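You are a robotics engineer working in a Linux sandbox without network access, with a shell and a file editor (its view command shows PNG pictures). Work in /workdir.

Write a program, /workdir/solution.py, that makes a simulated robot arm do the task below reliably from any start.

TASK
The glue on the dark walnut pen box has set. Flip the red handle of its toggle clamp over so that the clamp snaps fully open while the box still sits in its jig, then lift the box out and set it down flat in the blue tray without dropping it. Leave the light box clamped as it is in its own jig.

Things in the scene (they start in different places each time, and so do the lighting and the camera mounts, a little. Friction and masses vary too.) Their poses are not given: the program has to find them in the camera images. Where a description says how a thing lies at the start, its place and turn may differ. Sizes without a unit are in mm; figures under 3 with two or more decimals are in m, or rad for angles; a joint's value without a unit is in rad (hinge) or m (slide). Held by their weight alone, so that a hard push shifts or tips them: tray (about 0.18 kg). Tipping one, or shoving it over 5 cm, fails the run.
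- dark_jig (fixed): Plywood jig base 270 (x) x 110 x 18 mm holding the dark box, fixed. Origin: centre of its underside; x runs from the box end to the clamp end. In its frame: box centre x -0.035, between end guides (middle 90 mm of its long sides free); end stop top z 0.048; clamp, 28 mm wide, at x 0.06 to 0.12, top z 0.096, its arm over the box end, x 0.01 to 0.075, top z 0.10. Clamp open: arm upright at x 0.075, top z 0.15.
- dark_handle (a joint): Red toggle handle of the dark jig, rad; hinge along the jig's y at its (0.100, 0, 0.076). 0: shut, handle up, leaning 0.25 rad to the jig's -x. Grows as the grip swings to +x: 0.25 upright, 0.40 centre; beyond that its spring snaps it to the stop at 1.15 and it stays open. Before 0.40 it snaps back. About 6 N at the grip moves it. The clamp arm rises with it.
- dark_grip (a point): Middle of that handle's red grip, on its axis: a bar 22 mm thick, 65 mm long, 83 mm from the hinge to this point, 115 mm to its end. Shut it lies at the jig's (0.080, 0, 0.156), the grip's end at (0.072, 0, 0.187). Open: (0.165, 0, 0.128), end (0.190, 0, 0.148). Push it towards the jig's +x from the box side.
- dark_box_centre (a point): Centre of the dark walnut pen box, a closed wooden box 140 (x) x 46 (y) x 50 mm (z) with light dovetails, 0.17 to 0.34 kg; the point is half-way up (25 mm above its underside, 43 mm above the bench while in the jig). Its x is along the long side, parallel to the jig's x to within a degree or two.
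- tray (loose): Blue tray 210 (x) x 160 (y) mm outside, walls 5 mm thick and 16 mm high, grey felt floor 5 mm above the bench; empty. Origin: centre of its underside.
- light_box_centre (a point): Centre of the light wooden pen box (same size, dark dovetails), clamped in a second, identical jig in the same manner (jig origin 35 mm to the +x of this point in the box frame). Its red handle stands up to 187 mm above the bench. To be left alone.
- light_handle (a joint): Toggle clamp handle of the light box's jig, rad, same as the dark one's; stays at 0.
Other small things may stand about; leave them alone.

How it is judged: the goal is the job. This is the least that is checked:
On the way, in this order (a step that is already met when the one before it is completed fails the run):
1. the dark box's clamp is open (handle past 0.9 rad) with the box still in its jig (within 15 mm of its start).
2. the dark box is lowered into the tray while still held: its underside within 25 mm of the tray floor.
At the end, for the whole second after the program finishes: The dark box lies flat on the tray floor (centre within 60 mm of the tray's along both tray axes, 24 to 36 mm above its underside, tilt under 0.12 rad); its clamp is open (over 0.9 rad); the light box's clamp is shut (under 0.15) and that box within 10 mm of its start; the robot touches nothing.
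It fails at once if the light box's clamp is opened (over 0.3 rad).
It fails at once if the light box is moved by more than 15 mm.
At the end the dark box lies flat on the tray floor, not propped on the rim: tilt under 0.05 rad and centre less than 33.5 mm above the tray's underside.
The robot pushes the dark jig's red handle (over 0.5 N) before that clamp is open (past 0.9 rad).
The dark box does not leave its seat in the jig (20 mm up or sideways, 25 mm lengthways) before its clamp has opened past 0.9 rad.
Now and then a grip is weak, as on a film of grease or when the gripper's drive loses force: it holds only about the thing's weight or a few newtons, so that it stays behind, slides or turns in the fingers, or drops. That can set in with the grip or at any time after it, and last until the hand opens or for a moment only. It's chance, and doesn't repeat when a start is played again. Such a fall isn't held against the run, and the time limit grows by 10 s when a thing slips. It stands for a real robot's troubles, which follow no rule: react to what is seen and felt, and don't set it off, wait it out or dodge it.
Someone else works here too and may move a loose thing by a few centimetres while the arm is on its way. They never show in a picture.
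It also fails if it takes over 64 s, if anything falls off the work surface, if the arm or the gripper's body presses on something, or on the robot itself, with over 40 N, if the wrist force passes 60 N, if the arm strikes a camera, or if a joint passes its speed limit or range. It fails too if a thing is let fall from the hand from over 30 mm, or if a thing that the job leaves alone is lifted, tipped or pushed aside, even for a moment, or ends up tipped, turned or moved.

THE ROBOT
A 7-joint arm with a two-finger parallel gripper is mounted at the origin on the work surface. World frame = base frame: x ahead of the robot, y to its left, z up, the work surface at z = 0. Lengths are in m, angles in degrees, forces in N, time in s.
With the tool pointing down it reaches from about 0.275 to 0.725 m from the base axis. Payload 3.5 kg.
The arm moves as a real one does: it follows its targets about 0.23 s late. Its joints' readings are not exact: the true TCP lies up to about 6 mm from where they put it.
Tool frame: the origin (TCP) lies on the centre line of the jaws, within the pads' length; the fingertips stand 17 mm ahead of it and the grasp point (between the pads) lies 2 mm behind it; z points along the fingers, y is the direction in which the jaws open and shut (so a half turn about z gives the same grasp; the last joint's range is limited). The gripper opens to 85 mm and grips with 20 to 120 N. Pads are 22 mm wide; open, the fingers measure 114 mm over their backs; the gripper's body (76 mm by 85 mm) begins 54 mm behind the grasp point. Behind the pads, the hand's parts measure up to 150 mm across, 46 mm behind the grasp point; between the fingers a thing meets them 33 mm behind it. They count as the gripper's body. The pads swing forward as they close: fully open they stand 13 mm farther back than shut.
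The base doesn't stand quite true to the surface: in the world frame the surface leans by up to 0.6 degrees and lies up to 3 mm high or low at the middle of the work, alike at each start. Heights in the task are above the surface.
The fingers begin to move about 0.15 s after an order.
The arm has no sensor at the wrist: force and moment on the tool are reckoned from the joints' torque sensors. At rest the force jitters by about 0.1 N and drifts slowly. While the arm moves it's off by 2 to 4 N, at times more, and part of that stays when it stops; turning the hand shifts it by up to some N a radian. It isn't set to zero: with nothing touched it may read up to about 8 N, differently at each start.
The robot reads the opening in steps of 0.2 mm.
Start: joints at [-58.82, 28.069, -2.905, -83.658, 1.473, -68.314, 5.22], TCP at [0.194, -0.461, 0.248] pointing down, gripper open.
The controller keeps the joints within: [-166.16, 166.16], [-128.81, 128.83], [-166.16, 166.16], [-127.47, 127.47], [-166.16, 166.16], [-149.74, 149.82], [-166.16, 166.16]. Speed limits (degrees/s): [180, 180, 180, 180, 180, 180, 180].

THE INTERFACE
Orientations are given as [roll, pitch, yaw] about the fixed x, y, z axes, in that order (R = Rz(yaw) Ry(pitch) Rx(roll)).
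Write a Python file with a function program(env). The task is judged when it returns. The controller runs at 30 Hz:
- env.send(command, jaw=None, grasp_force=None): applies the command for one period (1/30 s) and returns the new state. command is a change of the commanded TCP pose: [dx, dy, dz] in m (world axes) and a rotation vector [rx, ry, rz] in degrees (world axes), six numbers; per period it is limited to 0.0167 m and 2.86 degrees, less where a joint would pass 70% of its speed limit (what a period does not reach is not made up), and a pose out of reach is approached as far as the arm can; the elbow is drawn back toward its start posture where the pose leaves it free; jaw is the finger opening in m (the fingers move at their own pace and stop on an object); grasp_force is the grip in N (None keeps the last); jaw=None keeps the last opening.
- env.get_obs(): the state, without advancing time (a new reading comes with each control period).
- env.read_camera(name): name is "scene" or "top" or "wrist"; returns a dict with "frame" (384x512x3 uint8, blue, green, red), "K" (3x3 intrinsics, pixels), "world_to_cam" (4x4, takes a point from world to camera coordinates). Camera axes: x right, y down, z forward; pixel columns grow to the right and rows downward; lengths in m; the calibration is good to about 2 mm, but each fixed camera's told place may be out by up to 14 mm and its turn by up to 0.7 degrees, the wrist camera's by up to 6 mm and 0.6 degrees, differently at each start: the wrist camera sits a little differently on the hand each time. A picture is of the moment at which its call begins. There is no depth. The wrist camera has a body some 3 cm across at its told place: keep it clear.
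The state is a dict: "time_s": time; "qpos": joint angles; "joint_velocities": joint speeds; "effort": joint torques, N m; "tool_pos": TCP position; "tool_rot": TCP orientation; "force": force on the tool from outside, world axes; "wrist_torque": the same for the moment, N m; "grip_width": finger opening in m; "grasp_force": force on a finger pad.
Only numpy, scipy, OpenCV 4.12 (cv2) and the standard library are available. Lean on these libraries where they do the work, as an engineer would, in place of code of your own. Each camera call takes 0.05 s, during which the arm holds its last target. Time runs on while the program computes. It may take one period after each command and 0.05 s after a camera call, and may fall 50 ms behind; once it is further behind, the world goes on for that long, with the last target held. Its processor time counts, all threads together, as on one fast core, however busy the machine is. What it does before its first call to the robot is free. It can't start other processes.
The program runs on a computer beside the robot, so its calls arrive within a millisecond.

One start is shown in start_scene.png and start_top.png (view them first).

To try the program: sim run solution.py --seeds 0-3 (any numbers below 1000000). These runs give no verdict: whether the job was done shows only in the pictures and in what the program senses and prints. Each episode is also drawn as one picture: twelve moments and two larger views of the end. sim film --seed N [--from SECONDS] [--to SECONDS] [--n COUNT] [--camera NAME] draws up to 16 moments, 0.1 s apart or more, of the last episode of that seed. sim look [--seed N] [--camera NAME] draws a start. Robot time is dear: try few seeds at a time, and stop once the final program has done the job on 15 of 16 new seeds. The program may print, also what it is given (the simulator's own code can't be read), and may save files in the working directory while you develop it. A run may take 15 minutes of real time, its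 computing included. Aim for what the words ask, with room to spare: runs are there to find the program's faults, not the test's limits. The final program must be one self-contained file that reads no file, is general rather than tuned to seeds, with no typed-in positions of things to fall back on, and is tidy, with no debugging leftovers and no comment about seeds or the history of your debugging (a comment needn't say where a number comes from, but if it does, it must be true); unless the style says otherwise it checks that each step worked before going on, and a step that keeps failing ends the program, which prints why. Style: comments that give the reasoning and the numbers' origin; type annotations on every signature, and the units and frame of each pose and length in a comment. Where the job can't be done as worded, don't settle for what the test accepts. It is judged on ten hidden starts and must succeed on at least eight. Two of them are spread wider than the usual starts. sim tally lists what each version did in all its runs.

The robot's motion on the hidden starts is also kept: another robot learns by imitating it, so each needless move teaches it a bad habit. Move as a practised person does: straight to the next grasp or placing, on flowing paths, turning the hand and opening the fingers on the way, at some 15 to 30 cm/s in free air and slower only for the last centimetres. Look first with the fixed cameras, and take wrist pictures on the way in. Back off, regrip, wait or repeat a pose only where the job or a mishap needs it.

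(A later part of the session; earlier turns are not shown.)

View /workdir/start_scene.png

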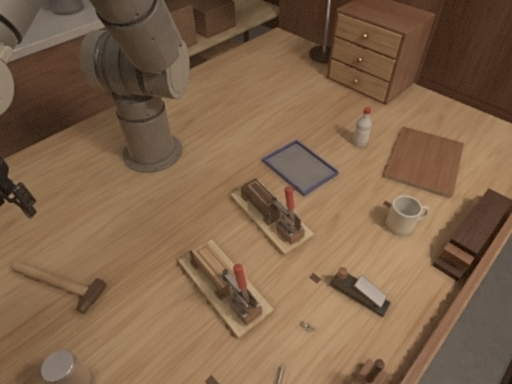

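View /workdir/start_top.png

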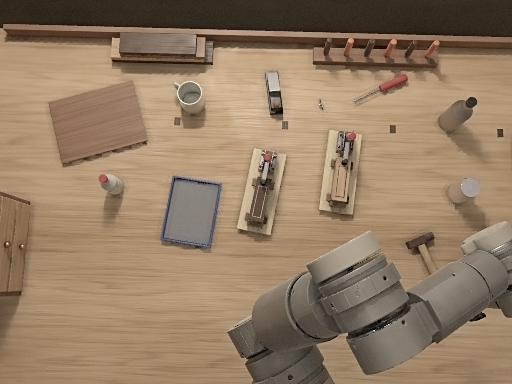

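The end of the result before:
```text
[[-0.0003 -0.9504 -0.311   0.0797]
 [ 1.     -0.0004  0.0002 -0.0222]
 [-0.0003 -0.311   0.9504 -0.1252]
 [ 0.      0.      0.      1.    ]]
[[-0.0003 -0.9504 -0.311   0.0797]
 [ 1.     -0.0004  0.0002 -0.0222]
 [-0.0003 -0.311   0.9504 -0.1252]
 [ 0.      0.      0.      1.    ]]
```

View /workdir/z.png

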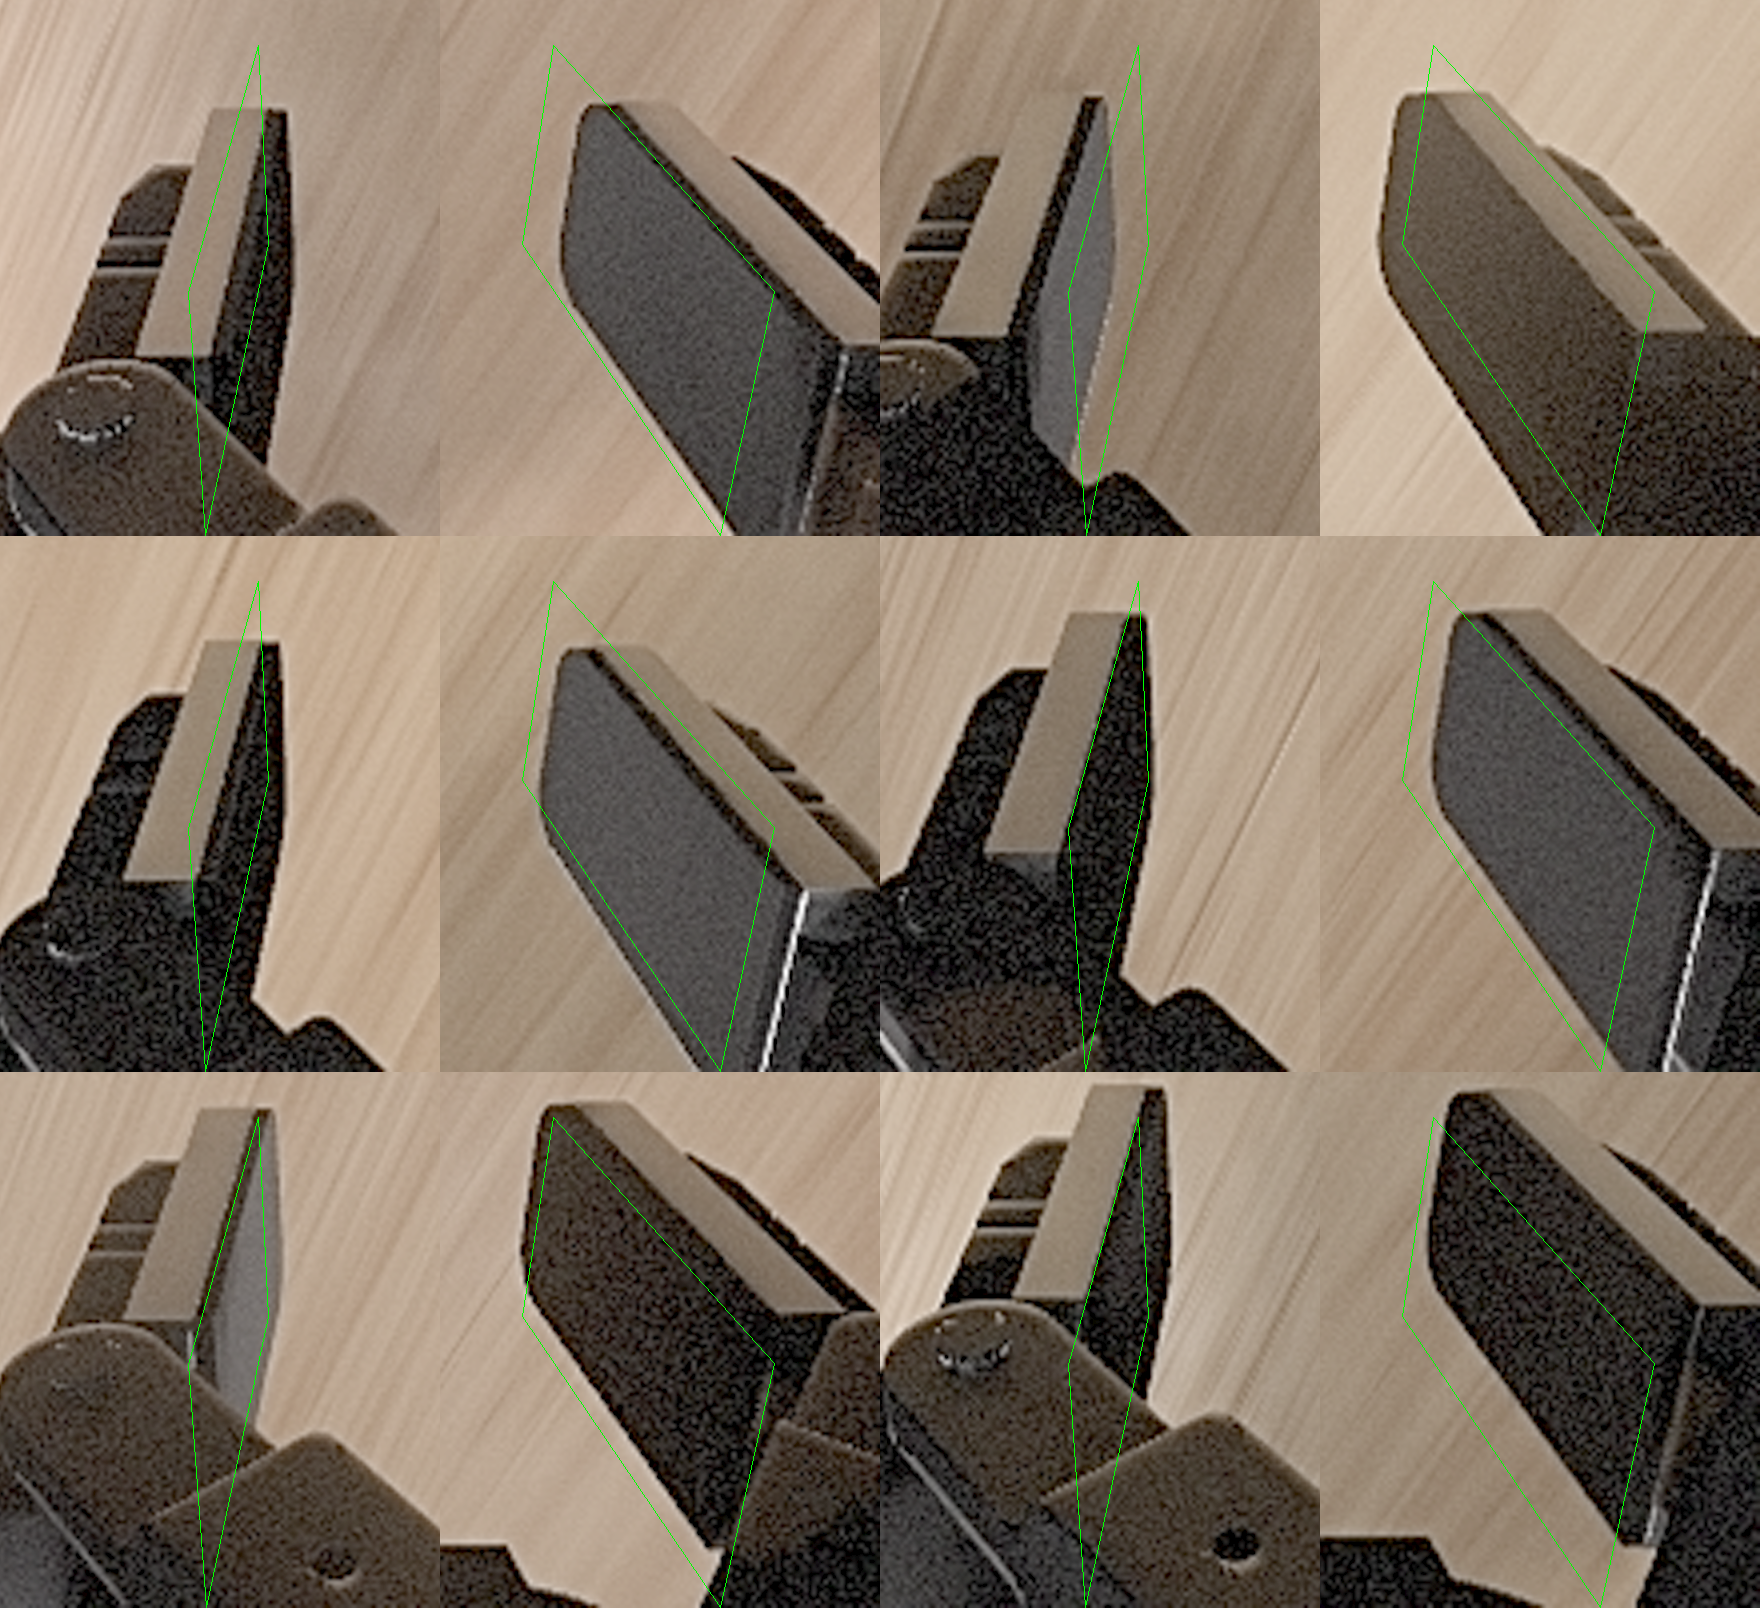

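```bash
cd /workdir; cat > v0.py <<'E'
from __future__ import annotations
import cv2, numpy as np
from functools import cached_property
from scipy.spatial.transform import Rotation
cv2.setNumThreads(1)
LOG = np.log(np.arange(256, dtype=np.float32) + 4)
def pose(p, yaw=0.0):
    T=np.eye(4); T[:3,:3]=Rotation.from_euler('z',yaw).as_matrix(); T[:3,3]=p; return T
def apply(T,p): return np.asarray(p)@T[:3,:3].T+T[:3,3]
class View:
    def __init__(self, shot):
        self.K=np.asarray(shot['K']); self.T=np.asarray(shot['world_to_cam']); self.frame=shot['frame']
        self.log=cv2.LUT(shot['frame'],LOG)
    def mix(self,b,g,r): return cv2.transform(self.log,np.float32([[b,g,r]]))
    @cached_property
    def light(self): return self.mix(.2,.5,.3)
    @cached_property
    def green(self):
        g=self.mix(-1,2,-1); return g-np.median(g[::8,::8])
    @cached_property
    def red(self):
        g=self.mix(0,-1,1); return g-np.median(g[::8,::8])
    @cached_property
    def blue(self): return self.mix(1,-.5,-.5)
    def project(self,p):
        c=apply(self.T,p)@self.K.T
        return c[...,:2]/np.maximum(c[...,2:],1e-3)
    def on_plane(self,px,z):
        C=np.linalg.inv(self.T); px=np.asarray(px,float)
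        d=np.concatenate([px,np.ones_like(px[...,:1])],-1)@(C[:3,:3]@np.linalg.inv(self.K)).T
        return C[:3,3]+d*((z-C[2,3])/d[...,2:])
def sample(img,px,fill=np.nan):
    m=np.float32(px).reshape(-1,px.shape[-2],2)
    return cv2.remap(img,m,None,cv2.INTER_LINEAR,borderMode=cv2.BORDER_CONSTANT,borderValue=fill).reshape(px.shape[:-1])
def outline(hx,hy,z,step):
    xs=np.linspace(-hx,hx,int(2*hx/step)+1); ys=np.linspace(-hy,hy,int(2*hy/step)+1)[1:-1]
    return np.array([(x,s*hy,z) for x in xs for s in(-1,1)]+[(s*hx,y,z) for y in ys for s in(-1,1)])
def placed(places,pts):
    c,s=np.cos(places[:,2:]),np.sin(places[:,2:])
    x=places[:,:1]+c*pts[:,0]-s*pts[:,1]; y=places[:,1:2]+s*pts[:,0]+c*pts[:,1]
    return np.stack([x,y,np.broadcast_to(pts[:,2],x.shape)],-1)
GRID=np.stack(np.meshgrid(*[[-1,0,1]]*3),-1).reshape(-1,3)
def match(view,img,inside,outside,starts,step=.008):
    pts=np.vstack([inside,outside]); w=np.r_[np.full(len(inside),1/len(inside)),np.full(len(outside),-1/len(outside))]
    def best(pl):
        sc=sample(img,view.project(placed(pl,pts)),0)@w; i=sc.argmax(); return pl[i],sc[i]
    p,sc=best(starts)
    for k in (1,1,1,.5,.5,.5,.25,.25,.12):
        p,sc=best(p+GRID*k*step*np.array([1,1,8]))
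    return p,sc
def find_jigs(view):
    mask=np.uint8((view.green<-.15)&(view.red>.2))
    n,_,st,cen=cv2.connectedComponentsWithStats(mask)
    ply=np.clip(view.green,0,.1)*10
    out=[]
    for i in range(1,n):
        g=view.on_plane(cen[i],.16)
        if not(15<st[i,4]<900 and .3<np.hypot(*g[:2])<.9 and g[0]>0.1): continue
        yaw=np.radians(np.arange(0,360,4))
        starts=np.c_[g[0]-.08*np.cos(yaw),g[1]-.08*np.sin(yaw),yaw]
        p,sc=match(view,ply,outline(.127,.046,.018,.012),outline(.145,.065,.009,.012),starts)
        lid=np.array([(x,y,.068) for x in np.linspace(-.09,0,12) for y in(-.005,0,.005)])
        l=np.median(sample(view.light,view.project(placed(p[None],lid))))-np.median(sample(view.light,view.project(placed(p[None],outline(.127,.046,.018,.012)))))
        out.append((sc,p,l,st[i,4]))
    return sorted(out,key=lambda o:-o[0])
def find_tray(view):
    mask=np.uint8((view.blue>.1)&(view.green<-.1))
    v,u=np.nonzero(mask)
    pts=view.on_plane(np.c_[u,v],.012)
    pts=pts[(np.hypot(*pts[:,:2].T)<.9)&(pts[:,0]>.05)]
    c=cv2.minAreaRect(np.float32(pts[:,:2]))
    yaw=np.radians(np.arange(-90,90,5))
    starts=np.c_[np.tile(c[0],(len(yaw),1)),yaw]
    img=np.clip(-view.green,0,.4)*(view.blue>0)
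    return match(view,np.float32(img),outline(.1025,.0775,.014,.012),np.vstack([outline(.12,.095,.005,.02),outline(.085,.06,.005,.02)]),starts),c
if __name__=='__main__':
    import pickle,time
    np.set_printoptions(precision=3,suppress=True)
    for s in range(12):
        d=pickle.load(open(f'data/start_{s}.pkl','rb'))
        for c in('top','scene'):
            t=time.time();v=View(d[c]); J=find_jigs(v); tr=find_tray(v)
            print(s,c,'%.0fms'%(1e3*(time.time()-t)),' | '.join('%.2f %s L%.2f a%d'%j for j in J[:3]),' TRAY',tr[0][0],'%.2f'%tr[0][1],np.array(tr[1][1]))
E
python3 v0.py
```

```text
0 top 93ms 0.39 [0.603 0.152 5.631] L-0.74 a42 | 0.36 [ 0.458 -0.09   6.106] L0.09 a63 | 0.03 [ 0.736 -0.313  0.357] L0.03 a247  TRAY [ 0.443 -0.346 -0.23 ] 0.15 [0.158 0.208]
0 scene 50ms 0.28 [ 0.447 -0.082  6.113] L0.23 a144 | 0.21 [0.596 0.154 5.623] L-0.32 a106 | 0.02 [0.382 0.595 6.186] L0.00 a43  TRAY [ 0.426 -0.347 -0.214] 0.26 [0.158 0.212]
1 top 63ms 0.35 [0.376 0.313 6.19 ] L0.39 a36 | 0.31 [0.507 0.093 0.77 ] L-0.73 a47 | 0.05 [0.47  0.468 1.12 ] L0.03 a59  TRAY [ 0.566 -0.154  0.008] 0.17 [0.206 0.155]
1 scene 66ms 0.34 [ 0.415  0.281 -0.064] L0.62 a110 | 0.31 [0.534 0.058 0.788] L0.47 a146 | 0.05 [0.51  0.606 4.683] L-0.03 a47  TRAY [ 0.587 -0.18   0.016] 0.25 [0.207 0.158]
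2 top 32ms 0.30 [0.617 0.081 6.058] L0.52 a35 | 0.26 [ 0.469 -0.33   5.633] L-0.54 a46 | 0.04 [ 0.81  -0.441  1.474] L0.01 a224  TRAY [ 0.385  0.298 -0.15 ] 0.24 [0.158 0.207]
2 scene 30ms 0.27 [0.606 0.086 6.064] L0.51 a161 | 0.22 [ 0.46  -0.327  5.655] L-0.18 a253 | 0.04 [0.575 0.514 2.164] L-0.00 a37  TRAY [ 0.367  0.305 -0.143] 0.22 [0.157 0.2  ]
3 top 35ms 0.22 [0.437 0.126 6.181] L0.55 a61 | 0.17 [ 0.453 -0.102  0.024] L-0.33 a62 | 0.03 [0.561 0.453 2.566] L0.03 a21  TRAY [ 0.481 -0.29   0.016] 0.17 [0.156 0.205]
3 scene 26ms 0.33 [ 0.452  0.129 -0.08 ] L0.68 a144 | 0.23 [ 0.467 -0.102  0.035] L0.13 a178 | 0.04 [0.623 0.487 3.108] L-0.11 a47  TRAY [ 0.486 -0.278  0.024] 0.21 [0.205 0.156]
4 top 32ms 0.44 [0.461 0.058 5.842] L-0.07 a41 | 0.38 [ 0.467 -0.266  5.818] L-0.57 a42 | 0.02 [0.362 0.547 6.106] L0.02 a59  TRAY [ 0.633  0.223 -0.016] 0.15 [0.153 0.206]
4 scene 27ms 0.48 [ 0.479 -0.273  5.818] L-0.32 a200 | 0.34 [0.477 0.054 5.84 ] L-0.06 a162 | 0.04 [0.455 0.605 4.256] L0.07 a42  TRAY [ 0.629  0.232 -0.008] 0.23 [0.157 0.201]
5 top 59ms 0.24 [0.35  0.351 6.117] L0.04 a71 | 0.06 [ 0.5   -0.153  0.403] L-0.53 a82 | 0.05 [ 0.765 -0.43   1.629] L0.03 a248  TRAY [ 0.568  0.109 -0.119] 0.20 [0.157 0.208]
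5 scene 62ms 0.26 [ 0.352  0.338 -0.136] L0.15 a103 | 0.20 [0.361 0.243 6.141] L-0.34 a35 | 0.09 [0.397 0.452 1.253] L0.49 a37  TRAY [ 0.498  0.112 -0.097] 0.08 [0.063 0.166]
6 top 49ms 0.12 [ 0.493 -0.305  5.842] L-0.55 a37 | 0.11 [0.441 0.15  0.186] L0.03 a46 | 0.02 [0.512 0.554 4.498] L0.02 a59  TRAY [ 0.657 -0.028 -0.064] 0.04 [0.143 0.004]
6 scene 49ms 0.29 [0.467 0.15  0.208] L0.66 a110 | 0.19 [ 0.516 -0.302  5.84 ] L-0.34 a202 | 0.08 [ 0.065 -0.468  0.154] Lnan a16  TRAY [0.675 0.055 1.111] 0.01 [0.002 0.004]
7 top 60ms 0.11 [0.614 0.12  2.769] L0.07 a54 | 0.04 [ 0.595 -0.007  5.015] L0.01 a58 | 0.04 [ 0.779 -0.221  4.672] L-0.03 a266  TRAY [ 0.544 -0.298 -0.087] 0.22 [0.159 0.212]
7 scene 51ms 0.04 [ 0.66  -0.103  2.599] L-0.00 a203 | 0.03 [0.488 0.551 3.512] L0.01 a43 | 0.03 [0.471 0.213 5.725] L-0.01 a175  TRAY [ 0.534 -0.29  -0.095] 0.32 [0.158 0.212]
8 top 54ms 0.36 [0.486 0.272 0.062] L-0.72 a55 | 0.36 [0.382 0.069 0.131] L0.18 a47 | 0.05 [0.385 0.404 0.99 ] L-0.00 a60  TRAY [ 0.573 -0.329 -0.103] 0.19 [0.157 0.206]
8 scene 41ms 0.26 [0.422 0.056 0.185] L0.27 a136 | 0.24 [0.516 0.252 0.083] L-0.10 a142 | 0.03 [0.578 0.452 3.377] L0.03 a41  TRAY [ 0.589 -0.327 -0.096] 0.16 [0.153 0.204]
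9 top 38ms 0.54 [0.451 0.084 0.513] L-0.05 a45 | 0.53 [0.503 0.313 0.341] L-0.83 a32 | 0.07 [ 0.715 -0.314 -0.058] L-0.02 a223  TRAY [ 0.614 -0.313 -0.183] 0.16 [0.156 0.206]
9 scene 30ms 0.35 [0.431 0.076 0.564] L0.37 a138 | 0.29 [0.485 0.302 0.368] L-0.01 a110 | 0.09 [0.503 0.437 2.109] L-0.65 a20  TRAY [ 0.597 -0.311 -0.167] 0.25 [0.158 0.211]
10 top 28ms 0.13 [ 0.519 -0.101  6.106] L0.16 a69 | 0.08 [0.443 0.259 6.085] L-0.47 a25 | 0.05 [0.478 0.419 1.456] L0.03 a51  TRAY [ 0.544 -0.32  -0.063] 0.17 [0.157 0.206]
10 scene 25ms 0.11 [ 0.547 -0.108  6.126] L0.51 a122 | 0.04 [0.582 0.509 3.211] L0.07 a40 | 0.03 [0.594 0.236 2.752] L0.05 a86  TRAY [ 0.554 -0.314 -0.071] 0.27 [0.158 0.209]
11 top 32ms 0.33 [0.408 0.132 6.206] L0.09 a25 | 0.33 [ 0.474 -0.286  5.803] L-0.56 a36 | 0.04 [ 0.72  -0.417  0.84 ] L0.05 a230  TRAY [ 0.514 -0.057  0.008] 0.16 [0.153 0.208]
11 scene 26ms 0.38 [ 0.48  -0.295  5.802] L-0.44 a222 | 0.24 [0.428 0.121 6.213] L0.12 a149 | 0.03 [0.394 0.495 6.238] L0.01 a42  TRAY [ 0.521 -0.068  0.008] 0.29 [0.209 0.158]
```

```bash
cd /workdir; cat > t2.py <<'E'
from v0 import *
import pickle
rows=[]
for s in (5,6,7,10):
    d=pickle.load(open(f'data/start_{s}.pkl','rb'))
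    r=[]
    for c,(y,x) in (('top',(130,130)),('scene',(115,90))):
        v=View(d[c])
        h,w=(170,290) if c=='top' else (255,290)
        a=v.frame[y:y+h,x:x+w]; g=np.uint8(np.clip(v.green*600+128,0,255))[y:y+h,x:x+w]
        a=cv2.resize(a,None,fx=400/h,fy=400/h,interpolation=cv2.INTER_CUBIC);g=cv2.resize(g,a.shape[1::-1])
        r+=[a]+([cv2.cvtColor(g,8)] if c=='top' else [])
    rows.append(np.hstack(r))
cv2.imwrite('z.png',np.vstack(rows))
E
python3 t2.py
```

View /workdir/z.png

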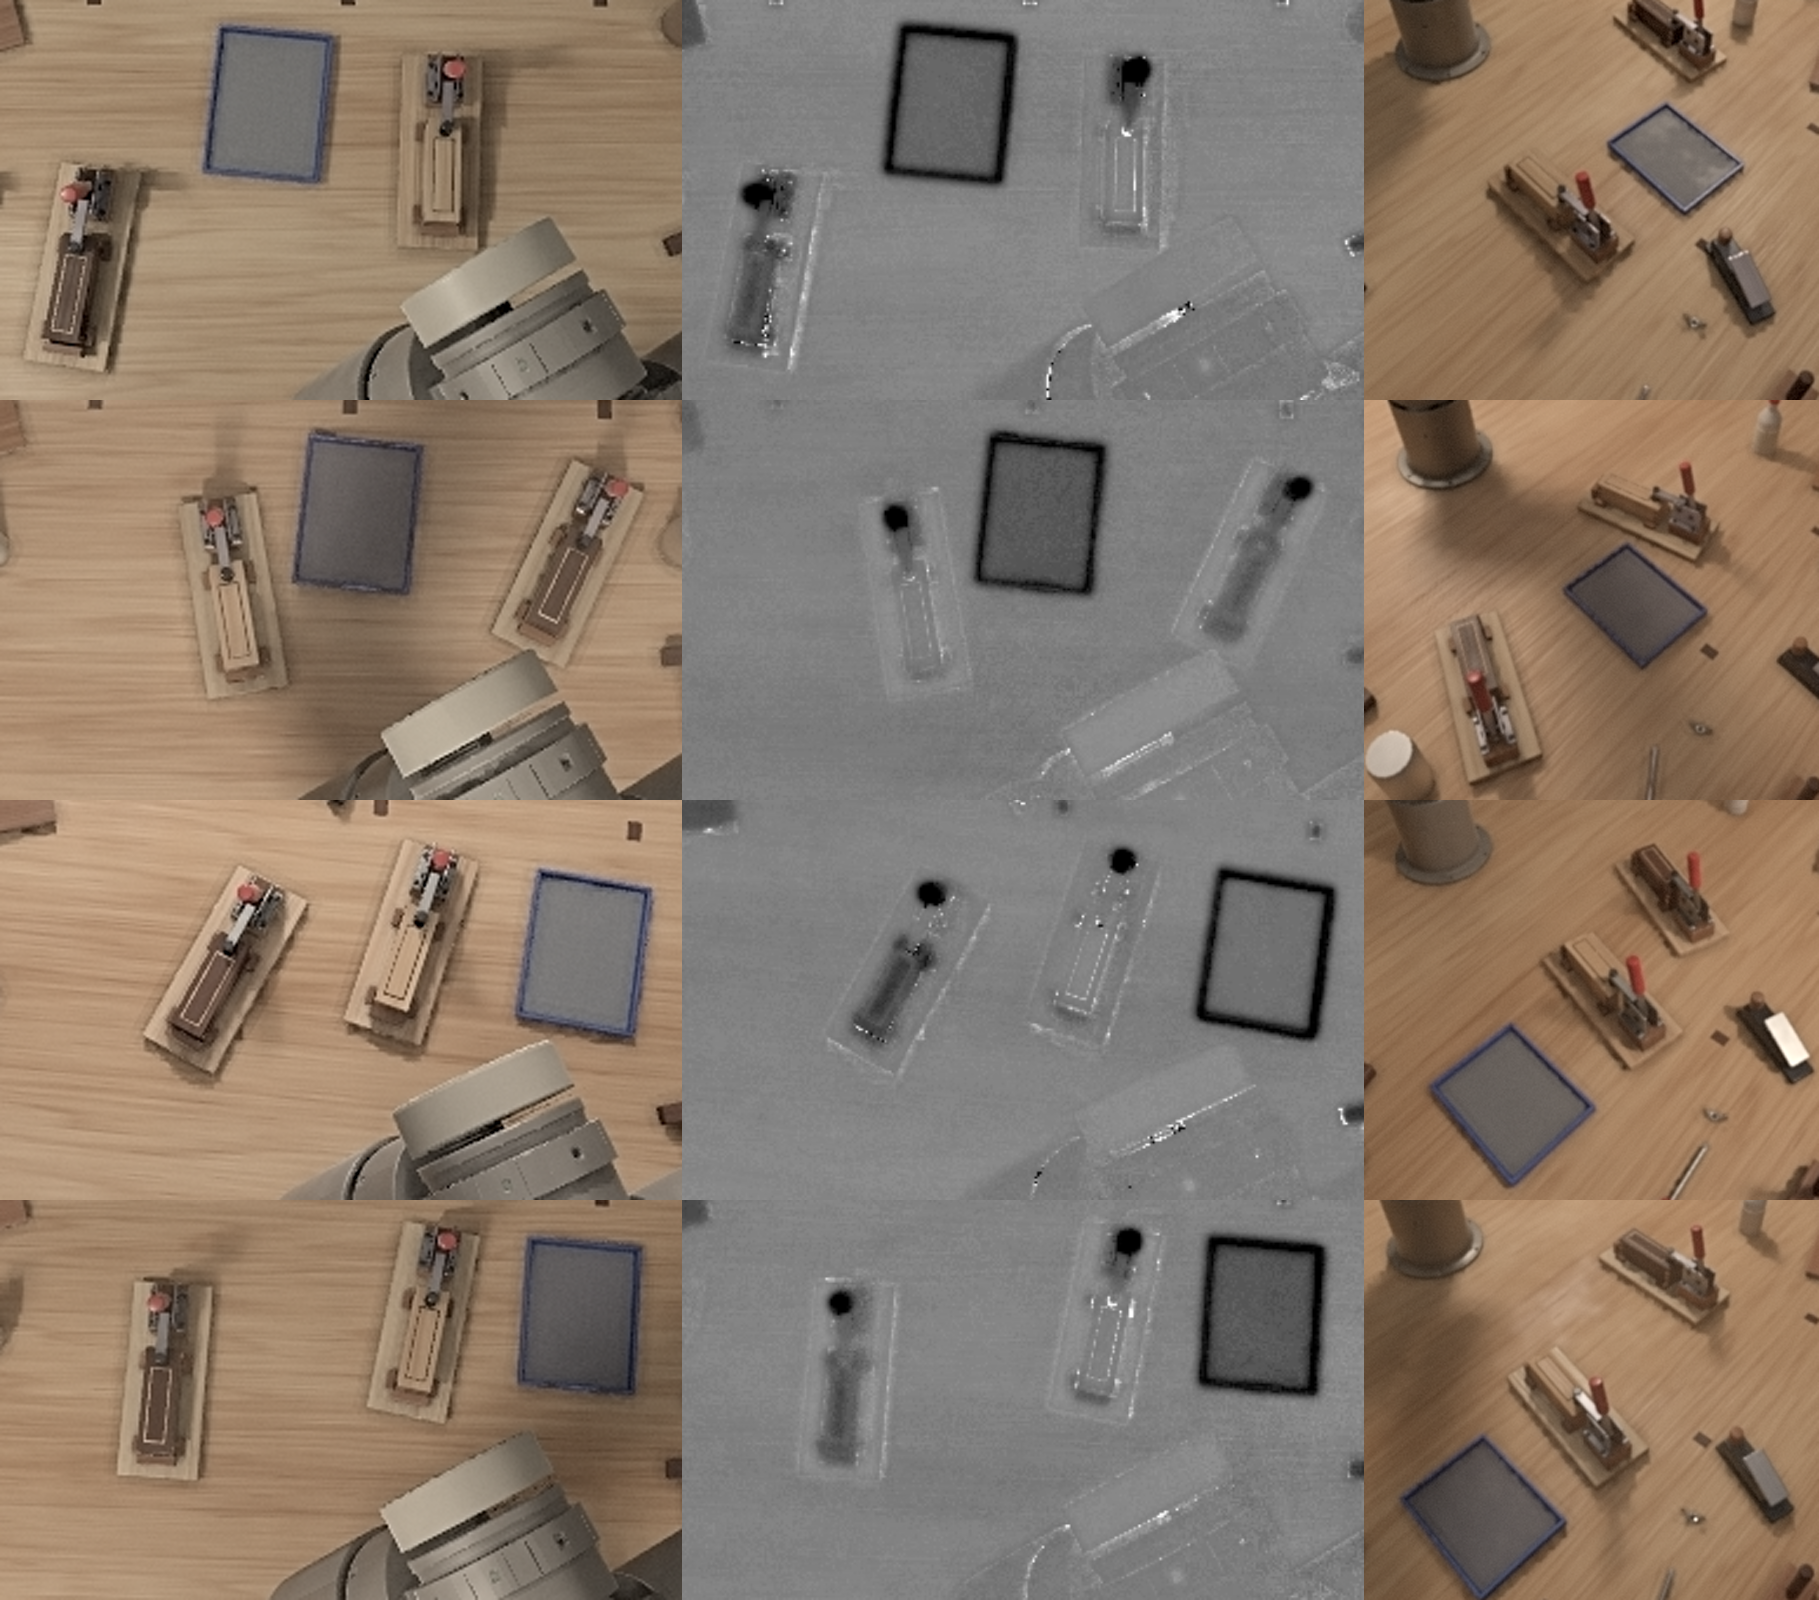

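```bash
cd /workdir; (sed '/^if __name__/,$d' v0.py; cat <<'E'
import pickle,time
def program(env):
    shots=[];log=[]
    S={c:env.read_camera(c) for c in('top','scene','wrist')}
    ps=[min(find_jigs(View(S[c]))[:2],key=lambda j:j[2])[1] for c in('top','scene')]
    p=ps[0].copy(); p[:2]=(ps[0][:2]+ps[1][:2])/2; p[2]=(p[2]+np.pi)%(2*np.pi)-np.pi
    J=pose([p[0],p[1],0],p[2]); o=env.get_obs()
    cur=np.r_[o['tool_pos'],o['tool_rot'][2]]
    def go(pt,T,jaw=None,pics=()):
        nonlocal cur
        g=np.r_[apply(J,pt),np.degrees(p[2])]; a=cur.copy(); n=int(T*30)
        for i in range(1,n+13):
            s=min(1,i/n); s=s*s*(3-2*s); t=a+(g-a)*s; d=t-cur; cur=t
            o=env.send([*d[:3],0,0,d[3]],jaw=jaw); log.append((cur.copy(),o))
            if i in [int(f*n) for f in pics] or i==n+12: shots.append((env.read_camera('wrist'),o))
    go([0,0,.25],2.8,pics=(.8,.95))
    go([.01,0,.2],.6,jaw=.008)
    go([-.035,0,.13],.9,jaw=.085)
    pickle.dump(dict(S=S,shots=shots,log=log,p=p),open('data/w_%.3f.pkl'%p[0],'wb'))
E
) > exp1.py; sim run exp1.py --seeds 0-1; ls data
cat > t3.py <<'E'
import pickle,glob,cv2,numpy as np
np.set_printoptions(precision=4,suppress=True,linewidth=170)
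rows=[]
for f in sorted(glob.glob('data/w_*')):
    d=pickle.load(open(f,'rb')); im=[s[0]['frame'] for s in d['shots']]
    rows+= [np.hstack(im[:3]),np.hstack(im[3:]+[im[0]*0])]
cv2.imwrite('z.png',np.vstack(rows))
for c,o in d['log'][::3]: print('%.2f'%o['time_s'],c,o['tool_pos']-c[:3],o['tool_rot'].round(2),o['force'].round(1),o['grip_width'])
E
python3 t3.py
```

View /workdir/z.png

```text
seed 0: ran (7.2 s)
  peaks (forces smoothed over 0.04 s; joint_speed as a share of its limit): {'wrist_N': 1.23, 'joint_speed': 0.25}
seed 1: ran (7.2 s)
  peaks (forces smoothed over 0.04 s; joint_speed as a share of its limit): {'wrist_N': 1.05, 'joint_speed': 0.19}
seed 0 drawn, picture: /workdir/pics/film_14_0.png
seed 1 drawn, picture: /workdir/pics/film_14_1.png
2 run
start_0.pkl
start_1.pkl
start_10.pkl
start_11.pkl
start_2.pkl
start_3.pkl
start_4.pkl
start_5.pkl
start_6.pkl
start_7.pkl
start_8.pkl
start_9.pkl
w_0.519.pkl
w_0.594.pkl
0.18 [  0.1955  -0.4601   0.248  -67.0615] [-0.0001 -0.0003  0.    ] [-179.9     0.02  -67.07] [ 2.7  3.6 -5.7] 0.085324
0.28 [  0.198   -0.4563   0.248  -66.8812] [-0.0026 -0.0041  0.    ] [-179.9     0.02  -67.07] [ 2.6  3.2 -5.8] 0.085324
0.38 [  0.2032  -0.4482   0.2481 -66.4985] [-0.0072 -0.0119  0.0005] [-179.9    -0.05  -67.07] [ 2.1  2.7 -5.9] 0.085324
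0.48 [  0.211   -0.4361   0.2481 -65.9293] [-0.0125 -0.0205  0.0007] [-179.93   -0.12  -66.91] [ 1.8  2.1 -7.3] 0.085324
0.58 [  0.221   -0.4205   0.2482 -65.1896] [-0.0185 -0.0281  0.0004] [180.    -0.03 -66.57] [ 0.9  2.9 -7.7] 0.085324
0.68 [  0.2332  -0.4016   0.2482 -64.2954] [-0.0235 -0.0357  0.0005] [179.95  -0.03 -66.01] [ 0.6  3.1 -7.1] 0.085324
0.78 [  0.2473  -0.3797   0.2483 -63.2626] [-0.0276 -0.0427  0.0006] [179.96  -0.05 -65.3 ] [ 0.5  4.3 -6.3] 0.085324
0.88 [  0.263   -0.3553   0.2484 -62.1073] [-0.0315 -0.0493  0.0008] [179.96  -0.07 -64.45] [ 0.7  2.2 -5.9] 0.085324
0.98 [  0.2802  -0.3286   0.2484 -60.8454] [-0.0348 -0.0549  0.0009] [-180.     -0.08  -63.47] [ 2.   3.4 -6.5] 0.085324
1.08 [  0.2987  -0.3      0.2485 -59.493 ] [-0.0375 -0.0597  0.001 ] [-179.92   -0.08  -62.41] [ 0.6  2.5 -6.7] 0.085324
1.18 [  0.3181  -0.2698   0.2486 -58.066 ] [-0.0409 -0.0643  0.0012] [-179.9    -0.1   -61.34] [ 0.6  3.8 -6.4] 0.085324
1.28 [  0.3383  -0.2384   0.2487 -56.5803] [-0.0429 -0.0679  0.0014] [-179.89   -0.11  -60.02] [-0.   3.  -5.4] 0.085324
1.38 [  0.3592  -0.2061   0.2488 -55.0521] [-0.0445 -0.0707  0.0014] [-179.87   -0.12  -58.6 ] [ 0.8  4.4 -8.1] 0.085324
1.48 [  0.3804  -0.1732   0.2489 -53.4972] [-0.0457 -0.0729  0.0015] [-179.85   -0.12  -57.13] [-0.3  2.8 -7.2] 0.085324
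1.58 [  0.4017  -0.1401   0.249  -51.9316] [-0.0465 -0.0744  0.0015] [-179.84   -0.12  -55.61] [ 0.7  3.7 -6.5] 0.085324
1.68 [  0.4229  -0.1071   0.2492 -50.3714] [-0.0469 -0.075   0.0012] [-179.82   -0.15  -54.04] [-0.6  3.4 -6.7] 0.085324
1.78 [  0.4439  -0.0746   0.2493 -48.8325] [-0.0475 -0.0748  0.0018] [-179.81   -0.17  -52.47] [-0.7  3.5 -5.4] 0.085324
1.88 [  0.4644  -0.0428   0.2494 -47.3308] [-0.0467 -0.074   0.002 ] [-179.79   -0.2   -50.89] [-0.5  3.5 -7.4] 0.085324
1.98 [  0.4841  -0.0122   0.2495 -45.8825] [-0.0457 -0.0723  0.002 ] [-179.82   -0.18  -49.33] [ 0.1  3.9 -7.2] 0.085324
2.08 [  0.5029   0.017    0.2496 -44.5034] [-0.0442 -0.0698  0.002 ] [-179.84   -0.16  -47.8 ] [-1.6  3.3 -7. ] 0.085324
2.18 [  0.5205   0.0444   0.2496 -43.2096] [-0.0421 -0.0663  0.0019] [-179.87   -0.14  -46.32] [-1.   3.5 -6.3] 0.085324
2.28 [  0.5368   0.0696   0.2497 -42.017 ] [-0.0397 -0.062   0.0018] [-179.9    -0.12  -44.91] [-1.7  5.  -6.5] 0.085324
2.38 [  0.5514   0.0923   0.2498 -40.9416] [-0.0367 -0.0569  0.0016] [-179.92   -0.1   -43.58] [-2.2  3.9 -7.7] 0.085324
2.53 [  0.5643   0.1122   0.2499 -39.9994] [-0.0268 -0.0398  0.001 ] [-179.9    -0.03  -41.79] [-1.9  4.1 -6.1] 0.085324
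2.63 [  0.5751   0.129    0.2499 -39.2064] [-0.0268 -0.0397  0.001 ] [-179.98   -0.04  -41.08] [-1.1  2.4 -6.9] 0.085324
2.73 [  0.5836   0.1423   0.2499 -38.5786] [-0.0241 -0.0352  0.0011] [-179.99   -0.05  -40.24] [-2.2  2.4 -7.4] 0.085324
2.83 [  0.5897   0.1517   0.25   -38.1319] [-0.0198 -0.028   0.0008] [-179.97   -0.02  -39.44] [-2.   3.  -6.4] 0.085324
2.98 [  0.5931   0.157    0.25   -37.8824] [-0.0116 -0.0143  0.0001] [-179.97    0.03  -38.55] [-1.7  4.5 -6.8] 0.085324
3.08 [  0.5938   0.1581   0.25   -37.8335] [-0.0078 -0.0085  0.0001] [179.99   0.02 -38.25] [-0.5  3.6 -7.5] 0.085324
3.18 [  0.5938   0.1581   0.25   -37.8335] [-0.0043 -0.0039  0.0003] [-179.99    0.01  -38.04] [-1.4  2.5 -7.2] 0.085324
3.28 [  0.5938   0.1581   0.25   -37.8335] [-0.0026 -0.0014  0.0002] [-179.97    0.04  -37.94] [-1.9  2.7 -6.1] 0.085324
3.38 [  0.5938   0.1581   0.25   -37.8335] [-0.0019 -0.0005  0.0003] [-180.     -0.02  -37.88] [-2.3  2.9 -6.4] 0.085324
3.53 [  0.5938   0.158    0.2496 -37.8335] [-0.0013 -0.0011  0.001 ] [179.98  -0.07 -37.94] [-3.2  3.6 -6.3] 0.085324
3.63 [  0.5948   0.1573   0.2437 -37.8335] [-0.0022  0.      0.0067] [179.99  -0.04 -37.92] [-3.1  3.2 -6.6] 0.085324
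3.73 [  0.5964   0.156    0.2332 -37.8335] [-0.0038  0.0012  0.0158] [179.96  -0.01 -37.9 ] [-3.3  3.7 -6.7] 0.07553
3.83 [  0.5984   0.1545   0.2209 -37.8335] [-0.0032  0.0026  0.0236] [-179.8    -0.14  -37.93] [-2.4  3.2 -4.8] 0.061419999999999995
3.93 [  0.6002   0.1531   0.2094 -37.8335] [-0.0042  0.0027  0.025 ] [-179.91   -0.06  -37.93] [-3.4  4.5 -5.4] 0.04648
4.03 [  0.6014   0.1521   0.2017 -37.8335] [-0.0044  0.0022  0.0208] [179.97   0.03 -37.92] [-2.6  5.1 -5.6] 0.030876
4.13 [  0.6017   0.1519   0.2    -37.8335] [-0.0034  0.001   0.012 ] [179.92   0.07 -37.92] [-1.4  3.4 -6. ] 0.01494
4.23 [  0.6017   0.1519   0.2    -37.8335] [-0.0025  0.      0.0049] [179.89   0.09 -37.93] [-1.2  3.9 -6.3] 0.007968
4.33 [  0.6017   0.1519   0.2    -37.8335] [-0.0017 -0.0002  0.0022] [179.95   0.05 -37.92] [-1.7  4.  -6.9] 0.007968
4.43 [  0.6017   0.1519   0.2    -37.8335] [-0.0014 -0.0002  0.0014] [179.99   0.01 -37.9 ] [-1.9  4.  -7. ] 0.007968
4.58 [  0.6015   0.152    0.1997 -37.8335] [-0.0019 -0.0006  0.0005] [179.92   0.05 -37.88] [-1.6  3.6 -6.4] 0.007968
4.68 [  0.5996   0.1536   0.1958 -37.8335] [ 0.0001 -0.0021  0.004 ] [179.92   0.05 -37.89] [-2.3  3.6 -6.3] 0.007968
4.78 [  0.5957   0.1565   0.1883 -37.8335] [ 0.0046 -0.0045  0.0111] [-179.93   -0.04  -37.93] [-2.4  3.2 -6.3] 0.018758
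4.88 [  0.5907   0.1605   0.1783 -37.8335] [ 0.009  -0.0067  0.0183] [-179.78   -0.14  -37.9 ] [-1.6  3.2 -5.6] 0.033698
4.98 [  0.5849   0.165    0.1669 -37.8335] [ 0.0103 -0.0085  0.0219] [-179.9    -0.05  -37.9 ] [-2.1  2.7 -6.2] 0.048638
5.08 [  0.579    0.1695   0.1554 -37.8335] [ 0.0111 -0.0094  0.0239] [-179.97   -0.    -37.87] [-1.6  3.2 -5.4] 0.063412
5.18 [  0.5736   0.1737   0.1448 -37.8335] [ 0.0111 -0.0092  0.0239] [-179.98    0.01  -37.84] [-3.3  2.2 -4.8] 0.07719
5.28 [  0.5693   0.177    0.1363 -37.8335] [ 0.0098 -0.0082  0.0215] [-179.99    0.02  -37.82] [-1.7  3.  -6. ] 0.084992
5.38 [  0.5667   0.1791   0.1311 -37.8335] [ 0.007  -0.0062  0.0165] [179.98   0.04 -37.8 ] [-1.7  4.5 -5.3] 0.084992
5.48 [  0.5661   0.1795   0.13   -37.8335] [ 0.0032 -0.0034  0.0093] [179.96   0.06 -37.8 ] [-1.6  3.3 -6.5] 0.084992
5.58 [  0.5661   0.1795   0.13   -37.8335] [ 0.0005 -0.0015  0.0041] [179.95   0.05 -37.82] [-1.9  3.2 -6.6] 0.084992
5.68 [  0.5661   0.1795   0.13   -37.8335] [-0.0003 -0.0009  0.0021] [179.99   0.01 -37.87] [-1.9  2.8 -6.3] 0.084992
5.78 [  0.5661   0.1795   0.13   -37.8335] [-0.0004 -0.0007  0.0013] [-179.97   -0.02  -37.94] [-1.6  3.1 -6.1] 0.084992
```

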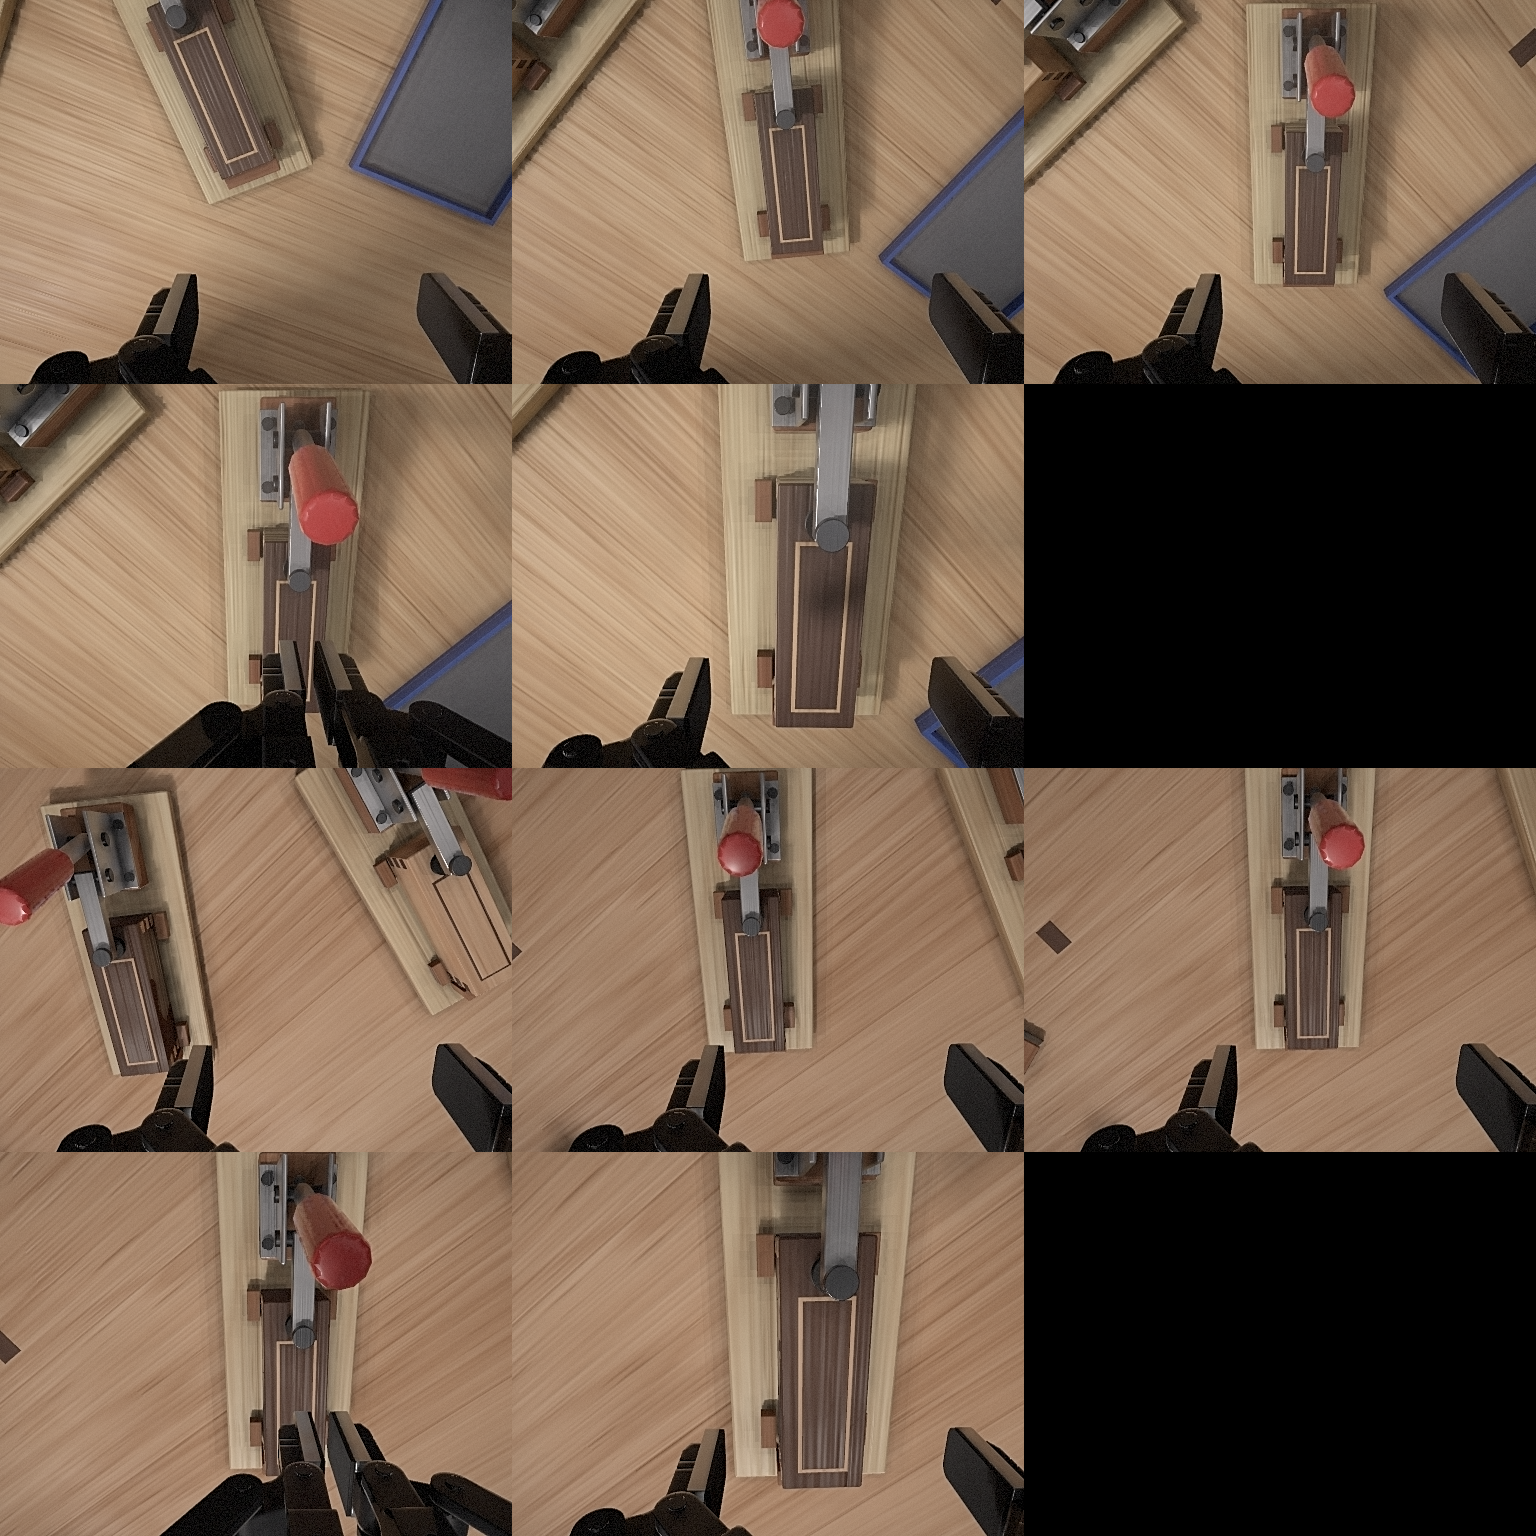

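```bash
cd /workdir; cat > t4.py <<'E'
from v0 import *
import pickle,glob
rows=[]
for f in sorted(glob.glob('data/w_*')):
    d=pickle.load(open(f,'rb')); p=d['p']; J=pose([p[0],p[1],0],p[2])
    for k in (4,2):
        v=View(d['shots'][k][0])
        xs=np.arange(-.14,.08,.00015); ys=np.arange(-.03,.03,.00015)+(0 if len(rows)>1 else -0.004)
        X,Y=np.meshgrid(xs,ys); P=apply(J,np.stack([X,Y,X*0+.068],-1))
        im=cv2.remap(v.frame,np.float32(v.project(P)),None,cv2.INTER_CUBIC)
        rows.append(im[:400])
cv2.imwrite('z.png',np.vstack(rows))
E
python3 t4.py
```

View /workdir/z.png

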